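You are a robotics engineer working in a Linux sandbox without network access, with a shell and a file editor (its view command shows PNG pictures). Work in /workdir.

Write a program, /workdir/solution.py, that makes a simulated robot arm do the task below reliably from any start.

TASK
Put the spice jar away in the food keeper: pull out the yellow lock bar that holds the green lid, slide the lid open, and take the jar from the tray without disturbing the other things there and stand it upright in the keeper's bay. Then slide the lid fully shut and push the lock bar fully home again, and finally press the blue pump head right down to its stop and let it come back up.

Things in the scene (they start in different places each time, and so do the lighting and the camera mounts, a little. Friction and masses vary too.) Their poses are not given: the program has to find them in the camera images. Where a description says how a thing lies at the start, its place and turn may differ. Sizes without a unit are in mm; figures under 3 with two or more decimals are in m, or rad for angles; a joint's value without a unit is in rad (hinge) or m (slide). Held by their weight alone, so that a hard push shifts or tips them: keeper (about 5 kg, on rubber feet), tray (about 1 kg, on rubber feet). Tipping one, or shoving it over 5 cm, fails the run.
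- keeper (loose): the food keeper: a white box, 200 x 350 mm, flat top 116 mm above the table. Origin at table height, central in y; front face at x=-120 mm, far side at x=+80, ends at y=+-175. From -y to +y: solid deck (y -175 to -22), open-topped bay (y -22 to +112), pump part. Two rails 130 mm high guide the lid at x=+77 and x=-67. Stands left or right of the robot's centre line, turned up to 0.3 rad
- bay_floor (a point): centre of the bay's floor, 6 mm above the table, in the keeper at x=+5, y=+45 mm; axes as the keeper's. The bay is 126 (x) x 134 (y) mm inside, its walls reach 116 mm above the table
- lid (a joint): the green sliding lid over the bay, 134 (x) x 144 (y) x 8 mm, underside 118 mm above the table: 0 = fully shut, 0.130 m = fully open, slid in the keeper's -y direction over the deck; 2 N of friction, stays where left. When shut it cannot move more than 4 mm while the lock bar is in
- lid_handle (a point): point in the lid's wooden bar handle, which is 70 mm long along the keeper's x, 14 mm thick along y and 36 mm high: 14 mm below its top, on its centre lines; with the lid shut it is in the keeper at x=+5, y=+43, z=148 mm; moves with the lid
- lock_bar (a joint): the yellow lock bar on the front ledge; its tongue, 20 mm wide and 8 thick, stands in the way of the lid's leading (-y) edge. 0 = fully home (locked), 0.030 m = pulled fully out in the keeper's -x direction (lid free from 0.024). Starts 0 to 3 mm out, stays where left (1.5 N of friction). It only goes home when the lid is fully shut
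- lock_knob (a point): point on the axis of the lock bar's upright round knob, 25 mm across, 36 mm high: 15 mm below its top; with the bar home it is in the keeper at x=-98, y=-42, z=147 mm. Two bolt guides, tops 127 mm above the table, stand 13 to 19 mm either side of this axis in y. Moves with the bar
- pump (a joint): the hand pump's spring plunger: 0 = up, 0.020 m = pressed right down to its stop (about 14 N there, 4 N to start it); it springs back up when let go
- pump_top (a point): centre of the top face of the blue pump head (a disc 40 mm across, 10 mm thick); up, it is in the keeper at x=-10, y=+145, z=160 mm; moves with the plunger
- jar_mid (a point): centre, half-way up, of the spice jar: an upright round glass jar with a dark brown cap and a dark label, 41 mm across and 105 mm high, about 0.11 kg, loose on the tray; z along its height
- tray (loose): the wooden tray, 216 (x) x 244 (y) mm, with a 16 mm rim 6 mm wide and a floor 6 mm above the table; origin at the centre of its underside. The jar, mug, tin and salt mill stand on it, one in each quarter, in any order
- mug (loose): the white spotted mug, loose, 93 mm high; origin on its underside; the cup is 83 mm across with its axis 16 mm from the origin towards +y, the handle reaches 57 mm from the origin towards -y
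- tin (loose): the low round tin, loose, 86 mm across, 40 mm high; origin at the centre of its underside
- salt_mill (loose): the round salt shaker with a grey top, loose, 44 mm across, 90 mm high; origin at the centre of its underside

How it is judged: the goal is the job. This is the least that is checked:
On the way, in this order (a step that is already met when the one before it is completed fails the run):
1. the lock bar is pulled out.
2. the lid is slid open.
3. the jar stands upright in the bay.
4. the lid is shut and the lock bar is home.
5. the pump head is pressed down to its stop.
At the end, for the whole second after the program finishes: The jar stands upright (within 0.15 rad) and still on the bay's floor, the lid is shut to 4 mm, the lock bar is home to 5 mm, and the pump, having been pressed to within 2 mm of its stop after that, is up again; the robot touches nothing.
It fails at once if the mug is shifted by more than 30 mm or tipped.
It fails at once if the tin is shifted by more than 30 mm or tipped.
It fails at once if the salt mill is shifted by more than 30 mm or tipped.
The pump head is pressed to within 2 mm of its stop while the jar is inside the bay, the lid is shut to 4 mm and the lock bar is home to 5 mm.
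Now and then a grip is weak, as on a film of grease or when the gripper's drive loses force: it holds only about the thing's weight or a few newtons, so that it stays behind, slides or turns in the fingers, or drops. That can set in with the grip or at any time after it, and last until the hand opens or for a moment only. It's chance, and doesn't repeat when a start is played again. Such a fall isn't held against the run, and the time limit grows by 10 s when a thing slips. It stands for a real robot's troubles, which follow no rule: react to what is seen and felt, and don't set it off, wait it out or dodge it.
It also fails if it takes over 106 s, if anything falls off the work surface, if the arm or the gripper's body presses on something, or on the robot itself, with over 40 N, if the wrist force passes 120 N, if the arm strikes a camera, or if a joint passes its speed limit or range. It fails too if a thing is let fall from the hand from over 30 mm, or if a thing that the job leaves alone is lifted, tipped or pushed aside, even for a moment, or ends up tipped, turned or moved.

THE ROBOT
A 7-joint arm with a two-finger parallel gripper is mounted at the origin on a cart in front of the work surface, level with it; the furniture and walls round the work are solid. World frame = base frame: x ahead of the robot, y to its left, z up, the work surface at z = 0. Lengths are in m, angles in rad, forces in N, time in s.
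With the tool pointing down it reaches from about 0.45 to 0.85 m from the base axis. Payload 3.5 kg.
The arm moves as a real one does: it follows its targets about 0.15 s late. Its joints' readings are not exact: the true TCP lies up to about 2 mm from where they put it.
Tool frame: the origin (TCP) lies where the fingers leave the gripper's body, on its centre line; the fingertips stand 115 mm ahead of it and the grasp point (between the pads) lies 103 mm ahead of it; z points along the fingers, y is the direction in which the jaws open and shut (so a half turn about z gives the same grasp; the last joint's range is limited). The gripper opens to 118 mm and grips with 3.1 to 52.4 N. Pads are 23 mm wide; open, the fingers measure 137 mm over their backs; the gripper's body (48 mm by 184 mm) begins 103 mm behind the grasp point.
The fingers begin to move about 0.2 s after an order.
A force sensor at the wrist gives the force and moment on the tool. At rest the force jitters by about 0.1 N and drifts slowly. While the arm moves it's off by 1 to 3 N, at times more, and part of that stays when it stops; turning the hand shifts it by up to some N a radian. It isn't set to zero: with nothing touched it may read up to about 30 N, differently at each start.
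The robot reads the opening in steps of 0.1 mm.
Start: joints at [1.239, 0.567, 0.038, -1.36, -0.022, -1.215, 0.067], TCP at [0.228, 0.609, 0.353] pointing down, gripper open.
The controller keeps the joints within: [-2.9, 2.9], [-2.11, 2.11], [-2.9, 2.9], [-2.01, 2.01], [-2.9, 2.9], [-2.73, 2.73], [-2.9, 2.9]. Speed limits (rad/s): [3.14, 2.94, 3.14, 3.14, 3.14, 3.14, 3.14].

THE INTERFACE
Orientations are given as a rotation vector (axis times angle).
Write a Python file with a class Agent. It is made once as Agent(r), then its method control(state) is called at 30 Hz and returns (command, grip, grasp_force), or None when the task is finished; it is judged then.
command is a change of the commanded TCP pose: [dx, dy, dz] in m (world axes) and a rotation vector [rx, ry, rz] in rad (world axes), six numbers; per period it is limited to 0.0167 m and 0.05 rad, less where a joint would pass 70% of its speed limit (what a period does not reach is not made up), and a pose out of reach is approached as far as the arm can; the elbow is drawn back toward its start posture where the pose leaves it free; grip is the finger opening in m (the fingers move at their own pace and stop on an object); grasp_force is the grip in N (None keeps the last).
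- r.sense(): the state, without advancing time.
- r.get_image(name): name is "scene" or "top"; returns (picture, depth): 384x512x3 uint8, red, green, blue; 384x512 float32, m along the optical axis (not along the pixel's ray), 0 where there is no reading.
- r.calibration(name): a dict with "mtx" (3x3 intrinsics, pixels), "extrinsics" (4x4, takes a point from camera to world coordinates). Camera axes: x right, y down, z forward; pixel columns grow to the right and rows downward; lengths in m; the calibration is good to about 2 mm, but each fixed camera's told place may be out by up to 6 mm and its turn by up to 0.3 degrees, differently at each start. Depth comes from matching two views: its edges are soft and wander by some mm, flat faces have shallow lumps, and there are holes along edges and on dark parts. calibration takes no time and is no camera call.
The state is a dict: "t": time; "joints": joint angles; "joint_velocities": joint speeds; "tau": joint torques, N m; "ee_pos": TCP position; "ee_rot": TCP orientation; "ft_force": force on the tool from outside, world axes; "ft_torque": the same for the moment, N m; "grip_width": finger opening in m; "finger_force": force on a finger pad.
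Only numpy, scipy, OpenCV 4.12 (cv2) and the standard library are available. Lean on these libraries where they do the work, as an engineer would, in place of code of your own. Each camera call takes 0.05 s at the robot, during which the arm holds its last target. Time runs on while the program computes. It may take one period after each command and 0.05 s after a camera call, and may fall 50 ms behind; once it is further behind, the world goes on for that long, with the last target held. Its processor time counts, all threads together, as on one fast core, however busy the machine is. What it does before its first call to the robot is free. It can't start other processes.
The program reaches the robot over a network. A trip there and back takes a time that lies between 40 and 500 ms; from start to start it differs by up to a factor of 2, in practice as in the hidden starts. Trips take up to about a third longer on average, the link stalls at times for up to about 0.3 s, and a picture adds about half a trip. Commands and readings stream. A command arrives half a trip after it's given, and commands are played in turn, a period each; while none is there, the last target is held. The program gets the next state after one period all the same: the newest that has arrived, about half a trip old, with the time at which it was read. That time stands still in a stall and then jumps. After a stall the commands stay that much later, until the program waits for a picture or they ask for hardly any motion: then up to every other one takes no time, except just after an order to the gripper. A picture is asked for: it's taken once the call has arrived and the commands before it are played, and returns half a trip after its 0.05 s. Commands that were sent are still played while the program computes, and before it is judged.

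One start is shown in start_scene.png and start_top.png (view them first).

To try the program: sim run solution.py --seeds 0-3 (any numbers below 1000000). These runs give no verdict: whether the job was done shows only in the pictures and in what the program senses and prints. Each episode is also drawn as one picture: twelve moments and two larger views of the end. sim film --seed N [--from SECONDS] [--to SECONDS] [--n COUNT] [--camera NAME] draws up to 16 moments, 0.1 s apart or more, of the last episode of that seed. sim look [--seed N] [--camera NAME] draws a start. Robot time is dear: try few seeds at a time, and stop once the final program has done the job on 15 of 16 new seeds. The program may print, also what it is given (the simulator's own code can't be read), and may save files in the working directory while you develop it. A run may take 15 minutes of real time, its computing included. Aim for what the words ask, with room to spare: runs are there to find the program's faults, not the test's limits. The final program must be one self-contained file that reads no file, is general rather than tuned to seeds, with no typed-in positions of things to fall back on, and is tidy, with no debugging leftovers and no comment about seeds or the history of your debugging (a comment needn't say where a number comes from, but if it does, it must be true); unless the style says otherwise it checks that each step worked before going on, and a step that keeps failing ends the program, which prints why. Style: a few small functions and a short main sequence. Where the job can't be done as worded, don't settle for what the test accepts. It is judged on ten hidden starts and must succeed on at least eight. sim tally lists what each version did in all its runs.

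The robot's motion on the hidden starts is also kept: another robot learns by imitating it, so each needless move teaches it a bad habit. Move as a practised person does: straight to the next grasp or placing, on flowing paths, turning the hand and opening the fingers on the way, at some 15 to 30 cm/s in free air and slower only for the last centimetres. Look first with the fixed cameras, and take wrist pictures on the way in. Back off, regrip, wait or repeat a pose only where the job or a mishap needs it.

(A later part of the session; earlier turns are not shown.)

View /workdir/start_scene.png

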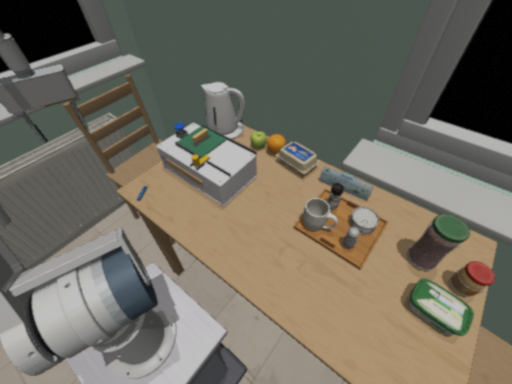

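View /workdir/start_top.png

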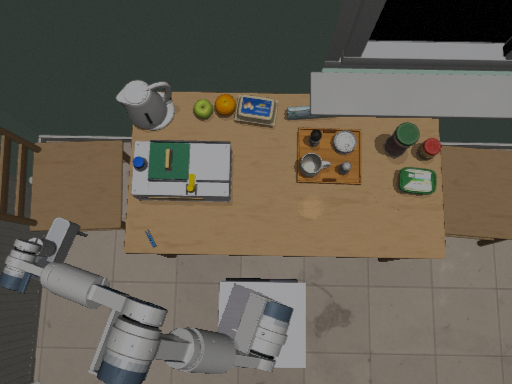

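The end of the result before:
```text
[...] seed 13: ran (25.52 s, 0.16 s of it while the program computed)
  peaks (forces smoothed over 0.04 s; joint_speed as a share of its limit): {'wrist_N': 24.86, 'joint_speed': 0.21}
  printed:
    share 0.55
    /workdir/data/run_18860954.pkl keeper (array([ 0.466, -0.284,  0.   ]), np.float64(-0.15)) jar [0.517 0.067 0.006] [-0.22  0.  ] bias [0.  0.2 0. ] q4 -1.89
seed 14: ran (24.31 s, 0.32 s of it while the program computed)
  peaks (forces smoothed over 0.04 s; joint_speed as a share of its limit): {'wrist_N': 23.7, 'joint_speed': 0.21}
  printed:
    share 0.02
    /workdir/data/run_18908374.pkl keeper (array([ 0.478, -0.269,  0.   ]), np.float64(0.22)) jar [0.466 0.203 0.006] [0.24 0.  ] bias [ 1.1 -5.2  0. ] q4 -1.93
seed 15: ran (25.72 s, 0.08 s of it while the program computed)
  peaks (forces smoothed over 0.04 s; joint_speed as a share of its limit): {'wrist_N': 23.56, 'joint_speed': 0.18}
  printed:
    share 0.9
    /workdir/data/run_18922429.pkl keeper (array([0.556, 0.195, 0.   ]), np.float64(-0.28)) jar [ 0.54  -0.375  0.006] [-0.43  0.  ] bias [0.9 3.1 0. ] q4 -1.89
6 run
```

```bash
cd /workdir; mkdir -p drops; mv data/run_* drops/; python3 - <<'E'
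import pickle,cv2,numpy as np,glob
rows=[]
for f in sorted(glob.glob('drops/*')):
    d=pickle.load(open(f,'rb'));print(f,len(d['pics']))
    r=lambda p:p[2][0][90:290,110:440,::-1]
    rows.append(np.hstack([r(p) for p in d['pics'][-4:-3]+d['pics'][-2:]]))
cv2.imwrite('pics/a.png',cv2.resize(np.vstack(rows),None,fx=1.8,fy=1.8,interpolation=cv2.INTER_CUBIC))
E
python3 dev/sum.py drops/*
```

View /workdir/pics/a.png

```text
drops/run_18859034.pkl 6
drops/run_18860587.pkl 6
drops/run_18860954.pkl 6
drops/run_18868823.pkl 6
drops/run_18908374.pkl 6
drops/run_18922429.pkl 6
drops/run_18859034.pkl
   slid t3.6 end[-128.6, -41.8, 149.4] F[12, 21, 23] ff10 n0
   slid t7.6 end[7.0, -87.3, 149.7] F[-8, 11, 21] ff10 n0
    t12.7 end[24.5, -2.6, 263.1] F[-3, 3, 6] ff15 n0
drops/run_18860587.pkl
   slid t3.3 end[-127.5, -41.9, 149.3] F[13, 9, 19] ff10 n0
   slid t7.2 end[6.9, -86.9, 149.7] F[-6, 10, 18] ff10 n0
    t12.9 end[252.1, -449.7, 269.5] F[-3, 3, 24] ff15 n0
drops/run_18860954.pkl
   slid t5.3 end[-127.8, -42.0, 149.2] F[7, -8, 22] ff10 n0
   slid t8.9 end[6.4, -86.8, 149.8] F[7, 13, 22] ff10 n0
    t14.1 end[17.1, 270.9, 266.6] F[2, 2, 8] ff15 n0
drops/run_18868823.pkl
   slid t5.5 end[-126.5, -41.9, 149.2] F[13, 16, 20] ff10 n0
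   slid t9.4 end[6.3, -86.5, 149.3] F[9, 13, 19] ff10 n0
    t14.7 end[0.2, 190.9, 270.8] F[1, 2, 7] ff15 n0
drops/run_18908374.pkl
   slid t5.6 end[-126.3, -42.8, 149.5] F[14, -20, 22] ff10 n0
   slid t9.2 end[5.3, -87.8, 149.9] F[-6, 11, 21] ff10 n0
    t15.2 end[87.5, 464.0, 157.9] F[2, -2, 9] ff15 n0
drops/run_18922429.pkl
   slid t3.6 end[-127.2, -41.7, 149.1] F[17, 22, 21] ff10 n0
   slid t7.3 end[6.5, -87.1, 149.5] F[-5, 17, 17] ff0 n0
    t13.5 end[107.6, -109.5, 271.3] F[-3, -3, 24] ff0 n0
```

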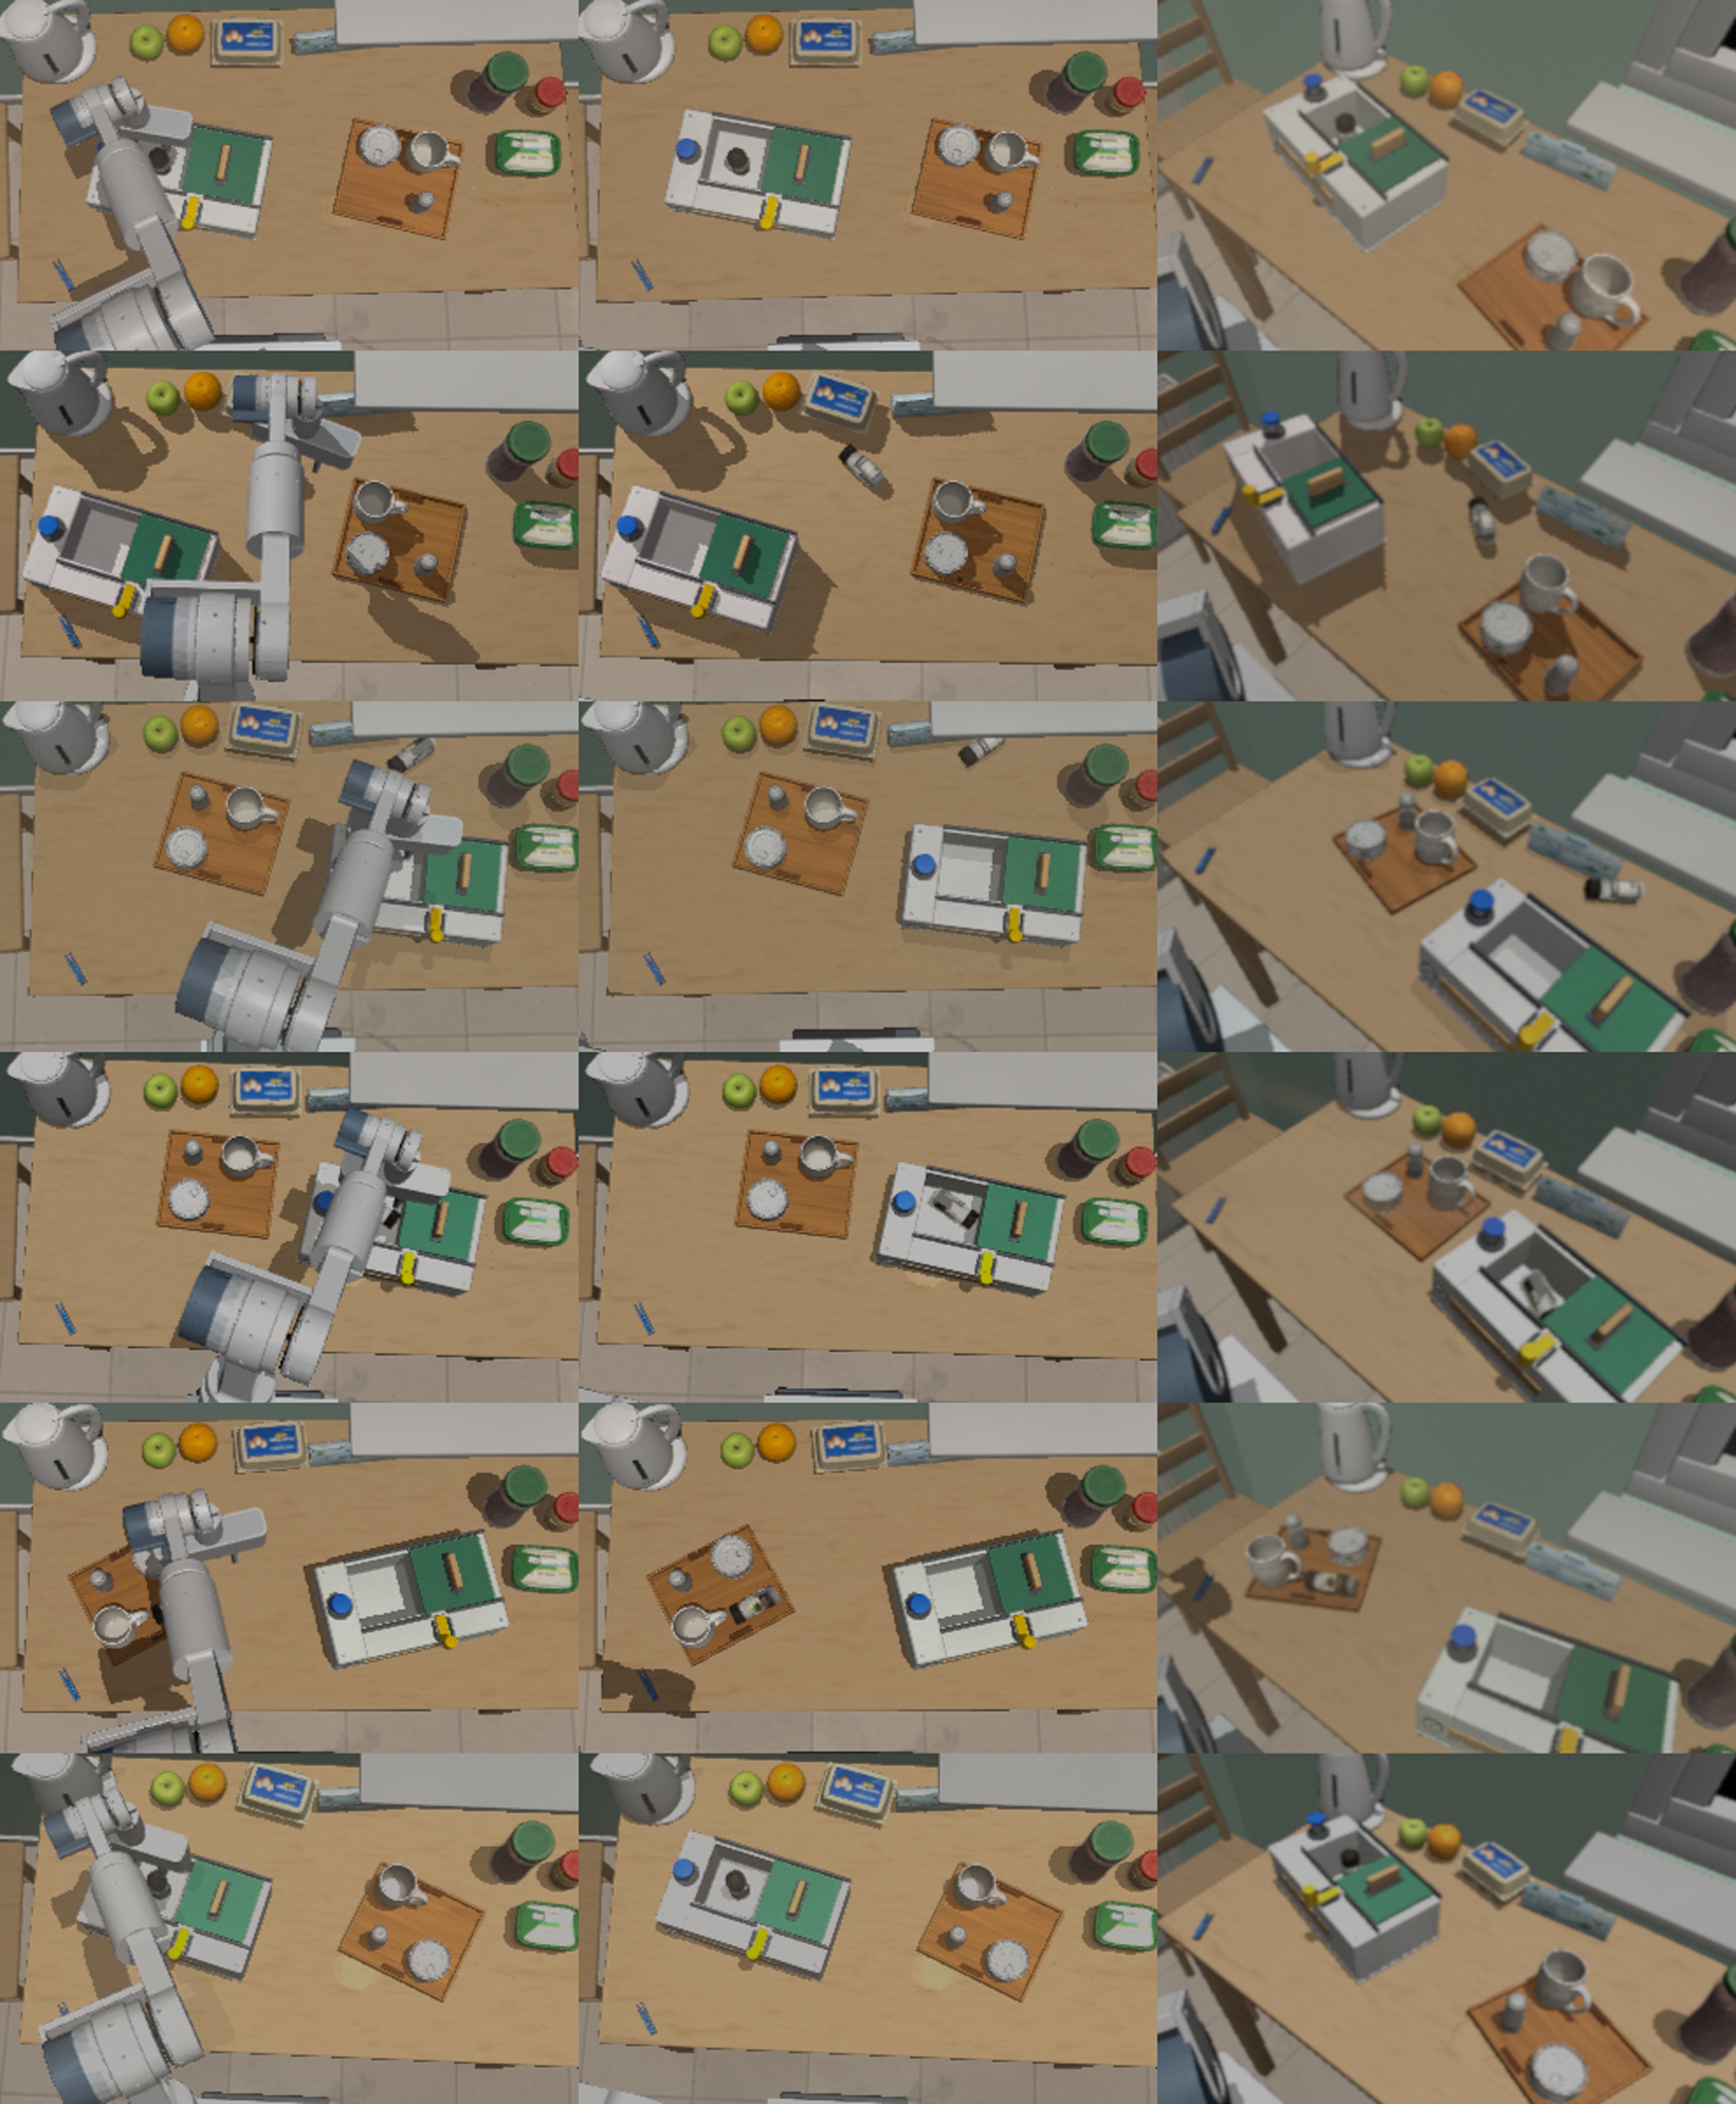

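```bash
cd /workdir; cp solution.py old/v2.py; cat > solution.py <<'E'
"""Put the spice jar away in the food keeper, lock it up again and press the pump.

The two fixed cameras find the keeper and the jar. Every sliding part is pushed until its
end stop is felt, and a step that goes wrong is tried again after a new look.

Units are m, rad, N and s. A pose is [x, y, z, yaw, lean] of the grasp point: the hand points
down with its x axis along `yaw`, and the wrist is leant that way about the jaws' axis.
Motions are generators that yield once per control period.
"""
from collections import namedtuple

import cv2
import numpy as np
from scipy.optimize import least_squares
from scipy.spatial import cKDTree
from scipy.spatial.transform import Rotation

PERIOD = 1 / 30
TRIES = 4
UP = np.array([0.0, 0.0, 1.0])
PIXELS = np.dstack([*np.meshgrid(range(512), range(384)), np.ones((384, 512))]).astype(np.float32)

# The robot.
GRASP_AHEAD = 0.103           # from the TCP to the grasp point
TIP_AHEAD = 0.012             # from the grasp point to the fingertips
PAD_HALF_WIDTH = 0.0115
WRIST_BEHIND = 0.328          # from the grasp point to the wrist's centre
SHOULDER = np.array([0.0, 0.0, 0.283])
WRIST_RANGE = (0.52, 0.88)    # distances from the shoulder that keep the elbow off its limits

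# How it moves and grips.
SPEED, APPROACH_SPEED, CONTACT_SPEED, ACCELERATION = 0.28, 0.07, 0.04, 0.7
POSE_SCALE = np.array([1.0, 1.0, 1.0, 0.25, 0.35])   # travel that takes as long as a unit of each
HAND_CRUISE, JAR_CRUISE = 0.21, 0.27                 # heights of the grasp point on the way
SLIDER_GRIP, JAR_GRIP, BUMP_FORCE = 10.0, 15.0, 22.0
JAW_ROOM = 0.026              # how much wider than a thing the fingers open

# The keeper, in its own frame. A slider's `home` is where it is gripped when it is shut.
Slider = namedtuple("Slider", "name home direction stroke thickness")
LOCK = Slider("lock bar", np.array([-0.098, -0.042, 0.150]), np.array([-1.0, 0, 0]), 0.030, 0.025)
LID = Slider("lid", np.array([0.005, 0.043, 0.150]), np.array([0, -1.0, 0]), 0.130, 0.014)
PUMP_TOP, PUMP_STROKE = np.array([-0.010, 0.145, 0.160]), 0.020
DECK_CENTRE, DECK_SIZE = np.array([-0.020, 0.0, 0.116]), np.array([0.200, 0.350])
BAY_FLOOR, BAY_GAP = np.array([0.005, 0.048, 0.006]), 0.126   # middle and width of the open bay
LID_TOP = 0.126

# The jar. Its `axis` points to the cap; a Move is the hand's poses for taking and leaving it.
Jar = namedtuple("Jar", "centre axis")
Move = namedtuple("Move", "pick place")
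JAR_WIDTH, JAR_HEIGHT, TRAY_FLOOR = 0.041, 0.105, 0.006
JAR_GRASP = 0.026             # from its centre towards the cap
STANDING_GRASP = TRAY_FLOOR + JAR_HEIGHT / 2 + JAR_GRASP
LYING_LIFT = 0.006            # a lying jar is gripped this far above its axis, to spare the fingertips


class Mishap(Exception):
    """A step went wrong in a way that another try may put right."""


class Failure(Exception):
    """The job cannot be finished."""


# ---------------------------------------------------------------- seeing

class Camera:
    """A fixed camera and its latest picture, as colours and world points."""

    def __init__(self, robot, name):
        self.robot, self.name = robot, name
        calibration = robot.calibration(name)
        extrinsics = calibration["extrinsics"]
        self.eye = extrinsics[:3, 3].copy()
        self.to_ray = extrinsics[:3, :3] @ np.linalg.inv(calibration["mtx"])   # from (column, row, 1)
        self.look()
        self.level()

    def look(self):
        picture, depth = self.robot.get_image(self.name)
        self.hsv = cv2.cvtColor(picture, cv2.COLOR_RGB2HSV)
        self.depth = np.where(depth > 0, depth, np.float32("nan"))
        self.shift(0.0)

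    def shift(self, offset):
        self.eye += offset
        self.points = cv2.transform(PIXELS * self.depth[..., None], np.c_[self.to_ray, self.eye])

    def level(self):
        """Correct the camera's tilt and height so that the bare table lies at z = 0."""
        x, y, z = self.points[self.bare_table()].T.astype(float)
        plane = np.linalg.lstsq(np.c_[x, y, np.ones_like(x)], z, rcond=None)[0]
        self.to_ray = Rotation.from_rotvec([-plane[1], plane[0], 0]).as_matrix() @ self.to_ray
        self.shift(-UP * (plane @ [*self.eye[:2], 1.0]))

    def bare_table(self):
        low = self.between(-0.025, 0.025) & self.over_work()
        wood, spread = np.median(self.hsv[low], axis=0), np.array([2, 17, 70])
        return low & self.coloured(wood - spread, wood + spread)

    def over_work(self):
        """The pixels in front of the robot and within its reach."""
        return (self.points[..., 0] > 0.25) & self.near(SHOULDER, 0.95)

    def between(self, low, high):
        return (self.points[..., 2] > low) & (self.points[..., 2] < high)

    def near(self, place, radius):
        x, y = np.float32(place[:2])
        return (self.points[..., 0] - x)**2 + (self.points[..., 1] - y)**2 < radius**2

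    def coloured(self, low, high):
        return cv2.inRange(self.hsv, low, high) > 0

    def things(self):
        """The pixels of whatever stands on the table."""
        return self.between(0.022, 0.26) & self.over_work()

    def outline(self, mask, height):
        """The mask's filled convex hull, laid onto the plane at a known height, as xy points."""
        filled = mask.astype(np.uint8)
        cv2.fillConvexPoly(filled, cv2.convexHull(cv2.findNonZero(filled)), 1)
        rays = PIXELS[filled > 0] @ self.to_ray.T
        return self.eye[:2] + rays[:, :2] * (height - self.eye[2]) / rays[:, 2:]


class Keeper:
    """The keeper's frame on the table."""

    def __init__(self, origin, yaw):
        self.origin, self.yaw = origin, yaw
        self.axes = Rotation.from_rotvec(UP * yaw).as_matrix()

    def world(self, local):
        return self.origin + local @ self.axes.T

    def local(self, world):
        return (world - self.origin) @ self.axes

    def grip_point(self, part, value):
        return self.world(part.home + part.direction * value)

    def covers(self, points):
        return (abs(self.local(points) - DECK_CENTRE)[..., :2] < DECK_SIZE / 2 + 0.012).all(axis=-1)

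    def in_bay(self, points, margin):
        return (abs(self.local(points) - BAY_FLOOR)[..., :2] < BAY_GAP / 2 - margin).all(axis=-1)


def blobs(mask):
    """The mask's connected parts, largest first, specks left out."""
    _, labels, stats, _ = cv2.connectedComponentsWithStats(mask.astype(np.uint8))
    areas = stats[1:, cv2.CC_STAT_AREA]
    return [labels == k + 1 for k in np.argsort(-areas) if areas[k] >= 15]


def largest_blob(mask, what):
    found = blobs(mask)
    if not found:
        raise Mishap(f"cannot see the {what}")
    return found[0]


def rectangle(xy):
    """Side lengths and angle (within an eighth of a turn) of the least enclosing rectangle."""
    _, sides, degrees = cv2.minAreaRect((xy * 1e3).astype(np.float32))
    return np.array(sides) / 1e3, np.radians((degrees + 45) % 90 - 45)


def see_pump(camera, near, radius):
    blue = camera.coloured((95, 120, 40), (125, 255, 255))
    return largest_blob(blue & camera.between(0.12, 0.18) & camera.near(near, radius), "pump head")


def see_keeper(camera):
    """The centres (xy) of the green lid and the pump head, and the yaws of the lid and the white top."""
    flat_top = camera.between(0.10, 0.145) & camera.over_work()
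    green = largest_blob(flat_top & camera.coloured((55, 60, 30), (90, 255, 255)), "lid")
    lid = camera.outline(green, LID_TOP)
    centre = lid.mean(axis=0)
    pump = camera.outline(see_pump(camera, centre, 0.14), PUMP_TOP[2] - 0.005).mean(axis=0)
    box = max(blobs(flat_top & camera.near(centre, 0.28)), key=lambda blob: (blob & green).sum())
    _, saturation, value = np.median(camera.hsv[box & ~green], axis=0)
    white = box & camera.coloured((0, 0, 0.85 * value), (180, saturation + 30, 255))
    return [centre, pump], [rectangle(lid)[1], rectangle(camera.outline(white, DECK_CENTRE[2]))[1]]


def find_keeper(cameras):
    """Average the cameras' views of the keeper, and shift the cameras so that they agree on it."""
    centres, yaws = zip(*map(see_keeper, cameras))
    yaw = np.median(yaws)
    origins = np.array(centres) - Keeper(np.zeros(3), yaw).world(np.array([LID.home, PUMP_TOP]))[:, :2]
    origin = origins.mean(axis=(0, 1))
    if abs(origins - origin).max() > 0.02:
        raise Failure("the cameras disagree on where the keeper is")
    for camera, own in zip(cameras, origins.mean(axis=1)):
        camera.shift(np.append(origin - own, 0.0))
    return Keeper(np.append(origin, 0.0), yaw)


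def find_slider(cameras, keeper, part):
    """How far out a sliding part is, from the top of its knob or handle. The hand must be clear."""
    local = keeper.local(np.vstack([c.points[c.between(0.150, 0.172)] for c in cameras])) - part.home
    along, across = local @ part.direction, local @ np.cross(UP, part.direction)
    on_track = (abs(across) < 0.02) & (along > -0.02) & (along < part.stroke + 0.02)
    if on_track.sum() < 8:
        raise Failure(f"cannot see the {part.name}")
    return np.clip(np.median(along[on_track]), 0.0, part.stroke)


def see_caps(camera):
    """Centres (xy) of the dark, cap-sized, free-standing tops at the height of the standing jar."""
    top = TRAY_FLOOR + JAR_HEIGHT
    dark = camera.coloured((0, 20, 0), (30, 255, 85)) & camera.between(top - 0.016, top + 0.010)
    higher = camera.points[camera.between(top + 0.03, top + 0.06), :2]
    caps = []
    for blob in blobs(dark & camera.over_work()):
        outline = camera.outline(blob, top - 0.005)
        centre, sides = outline.mean(axis=0), rectangle(outline)[0]
        overtopped = (np.linalg.norm(higher - centre, axis=1) < 0.035).sum() > 10
        if sides.min() > 0.022 and sides.max() < 0.065 and not overtopped:
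            caps.append(centre)
    return caps


def find_standing_jar(cameras, keeper):
    """The jar, if its cap shows it standing. A cap close to a wall of the bay may be leaning on it."""
    centres = [np.append(cap, TRAY_FLOOR + JAR_HEIGHT / 2) for c in cameras for cap in see_caps(c)]
    centres = [c for c in centres if keeper.in_bay(c, 0.032) or not keeper.covers(c)]
    groups = [[other for other in centres if np.linalg.norm(other - c) < 0.02] for c in centres]
    return Jar(np.mean(max(groups, key=len), axis=0), UP) if groups else None


def off_jar(points, jar):
    """The points' signed distances from the jar's surface."""
    along = (points - jar.centre) @ jar.axis
    radial = np.linalg.norm(points - jar.centre - np.outer(along, jar.axis), axis=1)
    return np.maximum(radial - JAR_WIDTH / 2, abs(along) - JAR_HEIGHT / 2)


def fit_jar(points, brightness):
    """Fit the jar's cylinder to points on it; the darker end is the cap."""
    def as_jar(x):
        return Jar(x[:3], x[3:] / np.linalg.norm(x[3:]))

    mean = points.mean(axis=0)
    guess = np.r_[mean - UP * 0.012, np.linalg.svd(points - mean, full_matrices=False)[2][0]]
    fit = least_squares(lambda x: off_jar(points, as_jar(x)), guess, loss="cauchy", f_scale=0.003)
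    jar = as_jar(fit.x)
    on = abs(fit.fun) < 0.006
    along, brightness = (points[on] - jar.centre) @ jar.axis, brightness[on]
    if on.mean() < 0.5 or np.ptp(along) < 0.7 * JAR_HEIGHT:
        raise Mishap("cannot make out the fallen jar")
    low, high = np.percentile(along, [1, 99])
    cap_first = np.median(brightness[along < low + 0.015]) < np.median(brightness[along > high - 0.015])
    return Jar(jar.centre + jar.axis * (low + high) / 2, -jar.axis if cap_first else jar.axis)


def find_fallen_jar(cameras, keeper, scenery):
    """The jar in any attitude: the densest cluster of points that are neither keeper nor scenery."""
    points = np.vstack([c.points[c.things()] for c in cameras])
    _, saturation, brightness = np.vstack([c.hsv[c.things()] for c in cameras]).T
    on_keeper = keeper.in_bay(points, 0.008) | (points[:, 2] > LID_TOP + 0.014) & (saturation < 70)
    elsewhere = cKDTree(scenery).query(points, distance_upper_bound=0.02)[0] > 0.012
    new = np.where(keeper.covers(points), on_keeper, elsewhere)
    points, brightness = points[new].astype(float), brightness[new]
    counts = cKDTree(points).query_ball_point(points, 0.035, return_length=True)
    if counts.max(initial=0) < 60:
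        raise Failure("cannot see the jar anywhere")
    cluster = np.linalg.norm(points - points[counts.argmax()], axis=1) < 0.06
    cluster = np.linalg.norm(points - points[cluster].mean(axis=0), axis=1) < 0.085
    cluster &= counts > counts.max() / 6
    return fit_jar(points[cluster], brightness[cluster])


def points_besides(camera, jar):
    points = camera.points[camera.things()]
    return points[off_jar(points, jar) > 0.014]


def free_spots(camera):
    """Places on the table with room around them for the lying jar."""
    bare = cv2.medianBlur(camera.bare_table().astype(np.uint8), 5)
    room = cv2.distanceTransform(bare, cv2.DIST_L2, 3) * camera.depth * np.linalg.norm(camera.to_ray[:, 0])
    return camera.points[::8, ::8][room[::8, ::8] > 0.065] * [1, 1, 0]


# ---------------------------------------------------------------- planning

def hand_turn(pose):
    return Rotation.from_euler("ZYX", [pose[3], pose[4], np.pi])


def azimuth(vector):
    return np.arctan2(vector[..., 1], vector[..., 0])


def reachable(poses, slack=0.0):
    """Whether the elbow and the last joint stay in range and the wrist is not leant far inwards."""
    yaw, lean = poses[..., 3], poses[..., 4]
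    back = np.stack([np.sin(lean) * np.cos(yaw), np.sin(lean) * np.sin(yaw), np.cos(lean)], axis=-1)
    wrist = poses[..., :3] + WRIST_BEHIND * back - SHOULDER
    distance, twist = np.linalg.norm(wrist, axis=-1), yaw - azimuth(wrist)
    return ((distance > WRIST_RANGE[0] - slack) & (distance < WRIST_RANGE[1] + slack)
            & (abs(twist) < 2.6) & (np.sin(lean) * np.cos(twist) > -0.35))


def keeper_lean(keeper, *points):
    """The least lean that brings these points within reach with the jaws along the keeper."""
    for lean in np.arange(0.0, 0.56, 0.04):
        if reachable(np.array([[*point, keeper.yaw, lean] for point in points])).all():
            return lean
    raise Failure("the keeper is out of reach")


class Clutter:
    """What the hand must keep clear of: points seen from above, taken as solid down to the table."""

    def __init__(self, points):
        layers = [points[points[:, 2] > drop + 0.02] - UP * drop for drop in np.arange(0.0, 0.24, 0.012)]
        self.tree = cKDTree(np.vstack(layers), balanced_tree=False, compact_nodes=False)
        self.hand = np.vstack([
            self.box_edges(PAD_HALF_WIDTH, (JAR_WIDTH + JAW_ROOM) / 2 + 0.010, 2, -GRASP_AHEAD, TIP_AHEAD, 12),
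            self.box_edges(0.024, 0.092, 9, -0.19, -GRASP_AHEAD, 4),
            self.box_edges(0.060, 0.060, 4, -WRIST_BEHIND, -0.25, 3)])

    @staticmethod
    def box_edges(half_x, half_y, across, start, end, along):
        grid = np.meshgrid([-half_x, half_x], np.linspace(-half_y, half_y, across), np.linspace(start, end, along))
        return np.stack(grid, axis=-1).reshape(-1, 3)

    def cost(self, pose):
        """Zero with ample room for the open hand, growing as it gets tight, infinite if there is none."""
        if not reachable(pose):
            return np.inf
        room = self.tree.query(pose[:3] + hand_turn(pose).apply(self.hand), distance_upper_bound=0.022)[0].min()
        return 150 * max(0.0, 0.022 - room) if room > 0.005 else np.inf


def cheapest(options):
    """The lowest finite-cost (cost, choice) pair, or (inf, None)."""
    return min([(np.inf, None), *options], key=lambda option: option[0])


def bay_pose(keeper, lean):
    return np.r_[keeper.world(BAY_FLOOR)[:2], STANDING_GRASP, keeper.yaw, lean]


def plan_standing(jar, keeper, clutter):
    """Take the standing jar to the bay, clear of its neighbours, with the least turning and leaning."""
    least, options = keeper_lean(keeper, bay_pose(keeper, 0.0)[:3]), []
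    for yaw in keeper.yaw + np.linspace(-np.pi / 2, np.pi / 2, 19):
        picks = np.array([[*jar.centre + UP * JAR_GRASP, yaw, lean] for lean in np.arange(least, 0.6, 0.04)])
        pick = picks[reachable(picks).argmax()]
        cost = clutter.cost(pick) + abs(yaw - keeper.yaw) + 2 * pick[4]
        options.append((cost, [Move(pick, bay_pose(keeper, pick[4]))]))
    return cheapest(options)


def lying_pose(jar, along, lean, sense=1):
    """The jaws across the lying jar, the hand's x axis towards its base (sense 1) or its cap (-1)."""
    point = jar.centre + jar.axis * along + UP * LYING_LIFT
    twist = (azimuth(-sense * jar.axis) - azimuth(point) + np.pi) % (2 * np.pi) - np.pi
    return np.r_[point, azimuth(point) + twist, sense * lean]


def plan_righting(jar, keeper, clutter):
    """Take the lying jar with the wrist leant over its cap, and turn it upright on the way to the bay."""
    options = []
    for lean in np.arange(0.0, 0.71, 0.1):
        move = Move(lying_pose(jar, JAR_GRASP, lean - np.arccos(jar.axis[2])), bay_pose(keeper, lean))
        if move.pick[4] > -1.0 and reachable(move.place):
            options.append((clutter.cost(move.pick) + abs(move.pick[4]), [move]))
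    return cheapest(options)


def plan_relaying(jar, keeper, clutter, spots):
    """Take the lying jar from above, lay it in a free place, and right it from there."""
    sense = 1 if jar.axis[:2] @ jar.centre[:2] < 0 else -1
    picks = [(lying_pose(jar, along, lean, sense), along, lean)
             for along in (0.0, -0.02, 0.02) for lean in np.linspace(-0.6, 0.6, 13)]
    cost, choice = cheapest((clutter.cost(p[0]) + abs(p[2]) + 10 * abs(p[1]), p) for p in picks)
    if choice is None:
        return cost, None
    (pick, along, lean), options = choice, []
    for spot in spots:
        for heading in azimuth(spot) + np.array([-1.7, -1.2, 1.2, 1.7]):
            laid = Jar(spot + UP * JAR_WIDTH / 2, np.array([np.cos(heading), np.sin(heading), 0.0]))
            place = lying_pose(laid, along, lean - np.arcsin(jar.axis[2]), sense)
            if reachable(place):
                cost, moves = plan_righting(laid, keeper, clutter)
                cost += clutter.cost(place) + np.linalg.norm((place - pick) * POSE_SCALE)
                options.append((cost, [Move(pick, place), *(moves or [])]))
    return cheapest(options)


def arch(start, goal, height, bend):
    """Poses up, across and down, the corners rounded over the top `bend`, bowed outwards if reach needs it."""
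    t = np.linspace(0.0, 1.0, 40)
    corner = 0.1 / max(np.linalg.norm((goal - start)[:2]), 0.2)
    share = np.r_[0 * t, corner * t**2, corner + (1 - 2 * corner) * t, 1 - corner * (1 - t)**2, 1 + 0 * t]
    first, last = max(height, start[2]), max(height, goal[2])
    rise, fall = first - start[2], last - goal[2]
    up, down = min(bend, rise), min(bend, fall)
    below = np.r_[rise + (up - rise) * t, up * (1 - t)**2, 0 * t, down * t**2, down + (fall - down) * t]
    path = start + np.outer(share, goal - start)
    path[:, 2] = first + (last - first) * share - below
    path[:, 3:] = start[3:] + np.outer(share**2 * (3 - 2 * share), (goal - start)[3:])
    outwards = (start + goal)[:2] / np.linalg.norm((start + goal)[:2])
    for _ in range(30):
        if reachable(path, slack=0.012)[(share > 0.03) & (share < 0.97)].all():
            return path
        path[:, :2] += 0.04 * np.outer(share * (1 - share), outwards)
    raise Failure("no way across is within reach")


def schedule(path, zone, slow):
    """Sample a path of poses once per period, smoothly from rest to rest, with the length left at each.

    The last `zone` of it is taken at the speed `slow`.
    """
    length = np.r_[0.0, np.cumsum(np.linalg.norm(np.diff(path * POSE_SCALE, axis=0), axis=1))]
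    if length[-1] < 1e-4:
        return []

    def poses_at(lengths):
        return np.column_stack([np.interp(lengths, length, column) for column in path.T])

    s = np.linspace(0.0, length[-1], int(length[-1] / 0.004) + 5)
    curvature = np.linalg.norm(np.gradient(np.gradient(poses_at(s)[:, :3], s, axis=0), s, axis=0), axis=1)
    limit = np.minimum(SPEED**2, ACCELERATION / (curvature + 1e-6))
    limit[s >= s[-1] - zone] = slow**2
    limit[[0, -1]] = 0.0
    speed = np.sqrt((limit + 2 * ACCELERATION * abs(s[:, None] - s)).min(axis=1))
    times = np.r_[0.0, np.cumsum(2 * np.diff(s) / (speed[1:] + speed[:-1]))]
    at = np.interp(np.arange(PERIOD, times[-1] + PERIOD, PERIOD), times, s)
    return zip(poses_at(at), s[-1] - at)


# ---------------------------------------------------------------- moving and feeling

def never():
    return False


class Arm:
    """The arm's target and readings, for the grasp point, in the frame that the cameras see."""

    def __init__(self, state):
        self.state = state
        self.bias = np.zeros(3)    # the robot's frame less the cameras' frame, found by touch
        self.zero = state["ft_force"].copy()
        self.opening, self.squeeze = state["grip_width"], SLIDER_GRIP
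        self.sent = state["ee_pos"].copy(), Rotation.from_rotvec(state["ee_rot"])
        self.aim = np.r_[self.position, self.sent[1].as_euler("ZYX")[:2]]

    @property
    def position(self):
        ahead = Rotation.from_rotvec(self.state["ee_rot"]).apply(UP) * GRASP_AHEAD
        return self.state["ee_pos"] + ahead - self.bias

    @property
    def force(self):
        return self.state["ft_force"] - self.zero

    @property
    def width(self):
        return self.state["grip_width"]

    def still(self):
        return abs(self.state["joint_velocities"]).max() < 0.02

    def holds(self, size):
        return self.opening == 0.0 and abs(self.width - size) < 0.006

    def command(self):
        turn = hand_turn(self.aim)
        tcp = self.aim[:3] + self.bias - turn.apply(UP) * GRASP_AHEAD
        change = np.r_[tcp - self.sent[0], (turn * self.sent[1].inv()).as_rotvec()]
        self.sent = tcp, turn
        return change, self.opening, self.squeeze

    def travel(self, goal, opening=None, height=HAND_CRUISE, bend=0.04, zone=0.012, slow=APPROACH_SPEED,
               until=never):
        """Arch over to a pose, turning the hand and setting the fingers on the way."""
        clear = False
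        for self.aim, left in schedule(arch(self.aim, goal, height, bend), zone, slow):
            if opening is not None and self.aim[2] > height - bend / 2:
                self.opening = opening
            yield
            if until():
                return
            clear |= self.position[2] > height - bend
            if clear and left > zone:   # in free air: guard, and keep the force sensor zeroed
                if np.linalg.norm(self.force) > BUMP_FORCE:
                    raise Mishap("the hand bumped into something")
                self.zero += 0.15 * self.force

    def line(self, point, zone=0.0, until=never):
        """Move straight, without turning, the last `zone` of the way slowly."""
        for self.aim, _ in schedule(np.array([self.aim, [*point, *self.aim[3:]]]), zone, CONTACT_SPEED):
            yield
            if until():
                return

    def wait(self, seconds, until=never):
        """Hold the target until the condition is met, at most for so long. Says whether it was."""
        end = self.state["t"] + seconds
        while not until():
            if self.state["t"] > end:
                return False
            yield
        return True

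    def settle(self, until=never):
        """Wait for the arm to catch up with its target, or for the condition."""
        if not (yield from self.wait(0.5, until)):
            yield from self.wait(1.0, lambda: until() or self.still())

    def grasp(self, size, squeeze, what):
        """Close the fingers and check that a thing of this size is between them."""
        self.opening, self.squeeze = 0.0, squeeze
        yield from self.wait(2.0, lambda: self.width < size + 0.002)
        yield from self.wait(0.06)
        if not self.holds(size):
            yield from self.release()
            raise Mishap(f"missed the {what}")

    def release(self):
        held = self.width
        self.opening = held + JAW_ROOM
        if not (yield from self.wait(2.0, lambda: self.width > held + 0.003)):
            raise Failure("the fingers do not open")

    def feel_stop(self, direction, force, nudge, lost=never):
        """With the target just past a stop, nudge on until that holds the hand back. Says whether it did."""
        def stopped():
            return -self.force @ direction > force and self.still()

        for nudges_left in (3, 2, 1, 0):
            yield from self.settle(lambda: stopped() or lost())
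            if stopped() or lost() or not nudges_left:
                return stopped() and not lost()
            yield from self.line(self.aim[:3] + direction * nudge)

    def back_off(self):
        """After a mishap: rise clear and come to rest."""
        yield from self.line([*self.aim[:2], max(self.aim[2], 0.23)])
        yield from self.settle()


# ---------------------------------------------------------------- the job

class Agent:
    def __init__(self, robot):
        self.robot = robot
        self.arm = Arm(robot.sense())
        self.aside = self.arm.aim.copy()   # from its start the arm hides nothing from the cameras
        self.steps = self.job()

    def control(self, state):
        self.arm.state = state
        try:
            next(self.steps)
        except StopIteration:
            return None
        except (Failure, Mishap) as why:
            print(f"Giving up: {why}")
            return None
        return self.arm.command()

    def job(self):
        self.survey()
        yield from self.attempt(self.slide, LOCK, LOCK.stroke)
        yield from self.attempt(self.slide, LID, LID.stroke)
        yield from self.attempt(self.stow_jar)
        yield from self.attempt(self.slide, LID, 0.0)
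        yield from self.attempt(self.slide, LOCK, 0.0)
        yield from self.attempt(self.press_pump)
        print("Done.")

    def attempt(self, step, *arguments):
        """Run a step, which checks itself; after a mishap back off and run it again."""
        for tried in range(TRIES):
            try:
                return (yield from step(*arguments, again=tried > 0))
            except Mishap as mishap:
                why = str(mishap)
                print(f"{self.arm.state['t']:.1f} s: {why}")
            yield from self.arm.back_off()
        raise Failure(f"{why}, after {TRIES} tries")

    def survey(self):
        self.cameras = self.top, self.scene = [Camera(self.robot, name) for name in ("top", "scene")]
        self.keeper = find_keeper(self.cameras)
        jar = find_standing_jar(self.cameras, self.keeper)
        if jar is None:
            raise Failure("cannot see the jar")
        self.scenery = np.vstack([points_besides(camera, jar) for camera in self.cameras])
        self.clutter = Clutter(points_besides(self.top, jar))
        self.moves = self.plan_moves(jar)

    def look(self):
        for camera in self.cameras:
            camera.look()

    def plan_moves(self, jar):
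        """The moves that leave the jar standing in the bay."""
        if jar.axis[2] > np.cos(0.15):
            if self.keeper.in_bay(jar.centre, 0.0):
                return []
            _, moves = plan_standing(jar, self.keeper, self.clutter)
        else:
            _, moves = plan_righting(jar, self.keeper, self.clutter)
            moves = moves or plan_relaying(jar, self.keeper, self.clutter, free_spots(self.top))[1]
        if moves is None:
            raise Failure("the jar is where the hand cannot take it")
        return moves

    def search_jar(self):
        """Find the jar after a slip; if it is not seen standing, move the arm out of the cameras' way."""
        self.look()
        jar = find_standing_jar(self.cameras, self.keeper)
        if jar is None:
            yield from self.arm.travel(self.aside, JAR_WIDTH + JAW_ROOM, height=JAR_CRUISE)
            self.look()
            jar = (find_standing_jar(self.cameras, self.keeper)
                   or find_fallen_jar(self.cameras, self.keeper, self.scenery))
            self.clutter = Clutter(points_besides(self.top, jar))
        return jar

    def reach_for(self, part, value):
        keeper, point = self.keeper, self.keeper.grip_point(part, value)
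        if np.linalg.norm(point - self.arm.aim[:3]) > 0.001:
            lean = keeper_lean(keeper, *[keeper.grip_point(part, f * part.stroke) for f in (0, 0.5, 1)])
            yield from self.arm.travel(np.r_[point, keeper.yaw, lean], part.thickness + JAW_ROOM)

    def slide(self, part, goal, again):
        """Take a sliding part by its knob or handle and move it to the end stop at `goal`."""
        arm, value = self.arm, part.stroke - goal
        end = self.keeper.grip_point(part, goal)
        direction = (end - self.keeper.grip_point(part, value)) / part.stroke

        def slipped():
            return not arm.holds(part.thickness)

        if again:
            self.look()
            value = find_slider(self.cameras, self.keeper, part)
        yield from self.reach_for(part, value)
        yield from arm.grasp(part.thickness, SLIDER_GRIP, part.name)
        if part is LOCK:   # the knob cannot give way sideways, so it has centred the hand on itself
            sideways = self.keeper.axes[:, 1]
            arm.bias += sideways * ((arm.position - arm.aim[:3]) @ sideways)
        yield from arm.line(end + direction * 0.006, zone=0.012,
                            until=lambda: slipped() or -arm.force @ direction > 12.0)
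        stopped = yield from arm.feel_stop(direction, 6.0, 0.005, slipped)
        short = (end - arm.position) @ direction
        arm.aim[:3] = arm.position + direction * 0.002
        yield from arm.release()
        if not stopped:
            raise Mishap(f"the {part.name} slipped in the fingers")
        if short > 0.008:
            raise Mishap(f"the {part.name} stuck {short * 1e3:.0f} mm short of its stop")

    def stow_jar(self, again):
        """Bring the jar to the bay, then look at it from the lid's handle."""
        if again and not self.arm.holds(JAR_WIDTH):
            self.moves = self.plan_moves((yield from self.search_jar()))
            if not self.moves:
                return
        while self.moves:
            yield from self.carry(self.moves[0])
            self.moves.pop(0)
        yield from self.reach_for(LID, LID.stroke)
        for camera in (self.scene, self.top):
            camera.look()
            jar = find_standing_jar([camera], self.keeper)
            if jar and self.keeper.in_bay(jar.centre, 0.0):
                return
        raise Mishap("the jar is not seen standing in the bay")

    def carry(self, move):
        """Pick the jar up and set it down by feel; a grip that weakens at lift-off is taken anew."""
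        arm = self.arm

        def dropped():
            return not arm.holds(JAR_WIDTH)

        def weak_at_lift_off():
            return arm.state["finger_force"] < JAR_GRIP / 2 and np.linalg.norm(arm.aim - move.pick) < 0.03

        def landed():
            return arm.force[2] > 5.0 and np.linalg.norm(arm.position - move.place[:3]) < 0.05

        if dropped():
            yield from arm.travel(move.pick, JAR_WIDTH + JAW_ROOM, height=HAND_CRUISE + 0.01)
        for regrips_left in range(TRIES, -1, -1):
            yield from arm.grasp(JAR_WIDTH, JAR_GRIP, "jar")
            yield from arm.travel(move.place, height=JAR_CRUISE, bend=0.07, slow=CONTACT_SPEED,
                                  until=lambda: dropped() or landed() or weak_at_lift_off())
            if dropped() or not weak_at_lift_off():
                break
            print(f"{arm.state['t']:.1f} s: the grip on the jar is weak")
            yield from arm.line(move.pick[:3])
            yield from arm.settle()
            yield from arm.release()
            if not regrips_left:
                raise Failure("the grip on the jar stays weak")
        yield from arm.feel_stop(-UP, 3.0, 0.002, dropped)
        if dropped():
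            raise Mishap("the jar slipped out of the fingers")
        arm.aim[2] = arm.position[2]
        yield from arm.release()

    def press_pump(self, again):
        """Press the pump head to its stop with the shut fingers, rise, and see that it came up."""
        arm, top = self.arm, self.keeper.world(PUMP_TOP)
        pose = np.r_[top, self.keeper.yaw, keeper_lean(self.keeper, top + UP * (TIP_AHEAD - PUMP_STROKE))]
        tip = hand_turn(pose).apply(UP) * TIP_AHEAD - UP * PAD_HALF_WIDTH * np.sin(pose[4])
        bottom = top - UP * PUMP_STROKE - tip
        pose[:3] = bottom - UP * 0.003
        yield from arm.travel(pose, 0.0, height=HAND_CRUISE + 0.01, zone=0.030, slow=CONTACT_SPEED,
                              until=lambda: arm.force[2] > 25.0)
        stopped = yield from arm.feel_stop(-UP, 18.0, 0.002)
        if not stopped or abs(arm.position[2] - bottom[2]) > 0.005:
            raise Mishap("the pump's stop was not felt")
        yield from arm.line(bottom + UP * 0.06)
        yield from arm.settle(lambda: arm.position[2] > bottom[2] + 0.04)
        self.scene.look()
        if np.median(self.scene.points[see_pump(self.scene, top, 0.04), 2]) < top[2] - 0.011:
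            raise Failure("the pump head did not come back up")
E
cat > dev/offdrop.py <<'E'
import sys,glob,time,numpy as np,cv2
sys.path[:0]=['.','dev'];import solution as S
from yaw import R
np.set_printoptions(precision=3,suppress=True)
rows=[]
for f in sorted(glob.glob(sys.argv[1])):
    r=R(f);a=S.Agent(r);t=time.time();a.survey();print(f,round(time.time()-t,2),a.moves)
    r.im={n:x for n,t,x in r.d['pics'][-2:]};a.look()
    print('  standing',S.find_standing_jar(a.cameras,a.keeper))
    try:
        t=time.time();jar=S.find_fallen_jar(a.cameras,a.keeper,a.scenery);print('  fallen',jar,round(time.time()-t,2))
        tiles=[]
        for c in a.cameras:
            im=cv2.resize(r.im[c.name][0][...,::-1],None,fx=6,fy=6,interpolation=cv2.INTER_CUBIC)
            pr=lambda p:(lambda q:tuple(((q[:2]/q[2]+.5)*6).astype(int)))(np.linalg.solve(c.to_ray,p-c.eye))
            cv2.line(im,pr(jar.centre-jar.axis*.0525),pr(jar.centre+jar.axis*.0525),(0,255,0),1);cv2.circle(im,pr(jar.centre+jar.axis*.0525),4,(0,0,255),-1)
            u,v=pr(jar.centre);tiles.append(im[v-150:v+150,u-150:u+150])
        rows.append(np.vstack(tiles))
        a.clutter=S.Clutter(S.points_besides(a.top,jar));print('  spots',len(S.free_spots(a.top)));t=time.time();print('  ',a.plan_moves(jar),round(time.time()-t,2))
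    except (S.Failure,S.Mishap) as e: print('  !',e)
cv2.imwrite('pics/a.png',np.hstack(rows))
E
python3 dev/offdrop.py 'drops/*'
```

View /workdir/pics/a.png

```text
drops/run_18859034.pkl 0.11 [Move(pick=array([ 0.454, -0.242,  0.084, -0.216,  0.   ]), place=array([ 0.529,  0.206,  0.084, -0.216,  0.   ]))]
  standing Jar(centre=array([0.523, 0.205, 0.058]), axis=array([0., 0., 1.]))
  fallen Jar(centre=array([0.526, 0.209, 0.074]), axis=array([0.014, 0.022, 1.   ])) 0.08
  spots 65
   [] 0.0
drops/run_18860587.pkl 0.22 [Move(pick=array([ 0.505, -0.338,  0.084, -0.291,  0.   ]), place=array([ 0.473,  0.343,  0.084, -0.291,  0.   ]))]
  standing None
  fallen Jar(centre=array([ 0.652, -0.019,  0.019]), axis=array([ 0.66 ,  0.751, -0.028])) 0.08
  spots 103
   [Move(pick=array([ 0.652, -0.019,  0.025,  0.85 , -0.   ]), place=array([ 0.547, -0.086,  0.027,  1.044, -0.028])), Move(pick=array([ 0.56 , -0.064,  0.027, -2.098, -0.871]), place=array([ 0.473,  0.343,  0.084, -0.291,  0.7  ]))] 0.27
drops/run_18860954.pkl 0.12 [Move(pick=array([ 0.517,  0.067,  0.084, -0.149,  0.   ]), place=array([ 0.478, -0.237,  0.084, -0.149,  0.   ]))]
  standing None
  fallen Jar(centre=array([ 0.761, -0.283,  0.019]), axis=array([-0.583,  0.813, -0.   ])) 0.09
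  spots 106
  ! the jar is where the hand cannot take it
drops/run_18868823.pkl 0.11 [Move(pick=array([ 0.543,  0.053,  0.084, -0.198,  0.   ]), place=array([ 0.527, -0.215,  0.084, -0.198,  0.   ]))]
  standing None
  fallen Jar(centre=array([ 0.55 , -0.23 ,  0.026]), axis=array([-0.555, -0.832,  0.007])) 0.1
  spots 107
  ! the jar is where the hand cannot take it
drops/run_18908374.pkl 0.1 [Move(pick=array([0.465, 0.203, 0.084, 0.218, 0.   ]), place=array([ 0.473, -0.221,  0.084,  0.218,  0.   ]))]
  standing None
  fallen Jar(centre=array([0.461, 0.202, 0.026]), axis=array([-0.484,  0.875, -0.006])) 0.09
  spots 95
   [Move(pick=array([ 0.461,  0.202,  0.032, -1.066,  0.3  ]), place=array([ 0.513,  0.065,  0.027, -1.315,  0.306])), Move(pick=array([ 0.506,  0.09 ,  0.027, -1.315, -0.871]), place=array([ 0.473, -0.221,  0.084,  0.218,  0.7  ]))] 0.27
drops/run_18922429.pkl 0.15 [Move(pick=array([ 0.54 , -0.374,  0.084, -0.277,  0.   ]), place=array([ 0.574,  0.24 ,  0.084, -0.277,  0.   ]))]
  standing Jar(centre=array([0.576, 0.236, 0.058]), axis=array([0., 0., 1.]))
  fallen Jar(centre=array([0.582, 0.24 , 0.073]), axis=array([0.005, 0.036, 0.999])) 0.09
  spots 82
   [] 0.0
```

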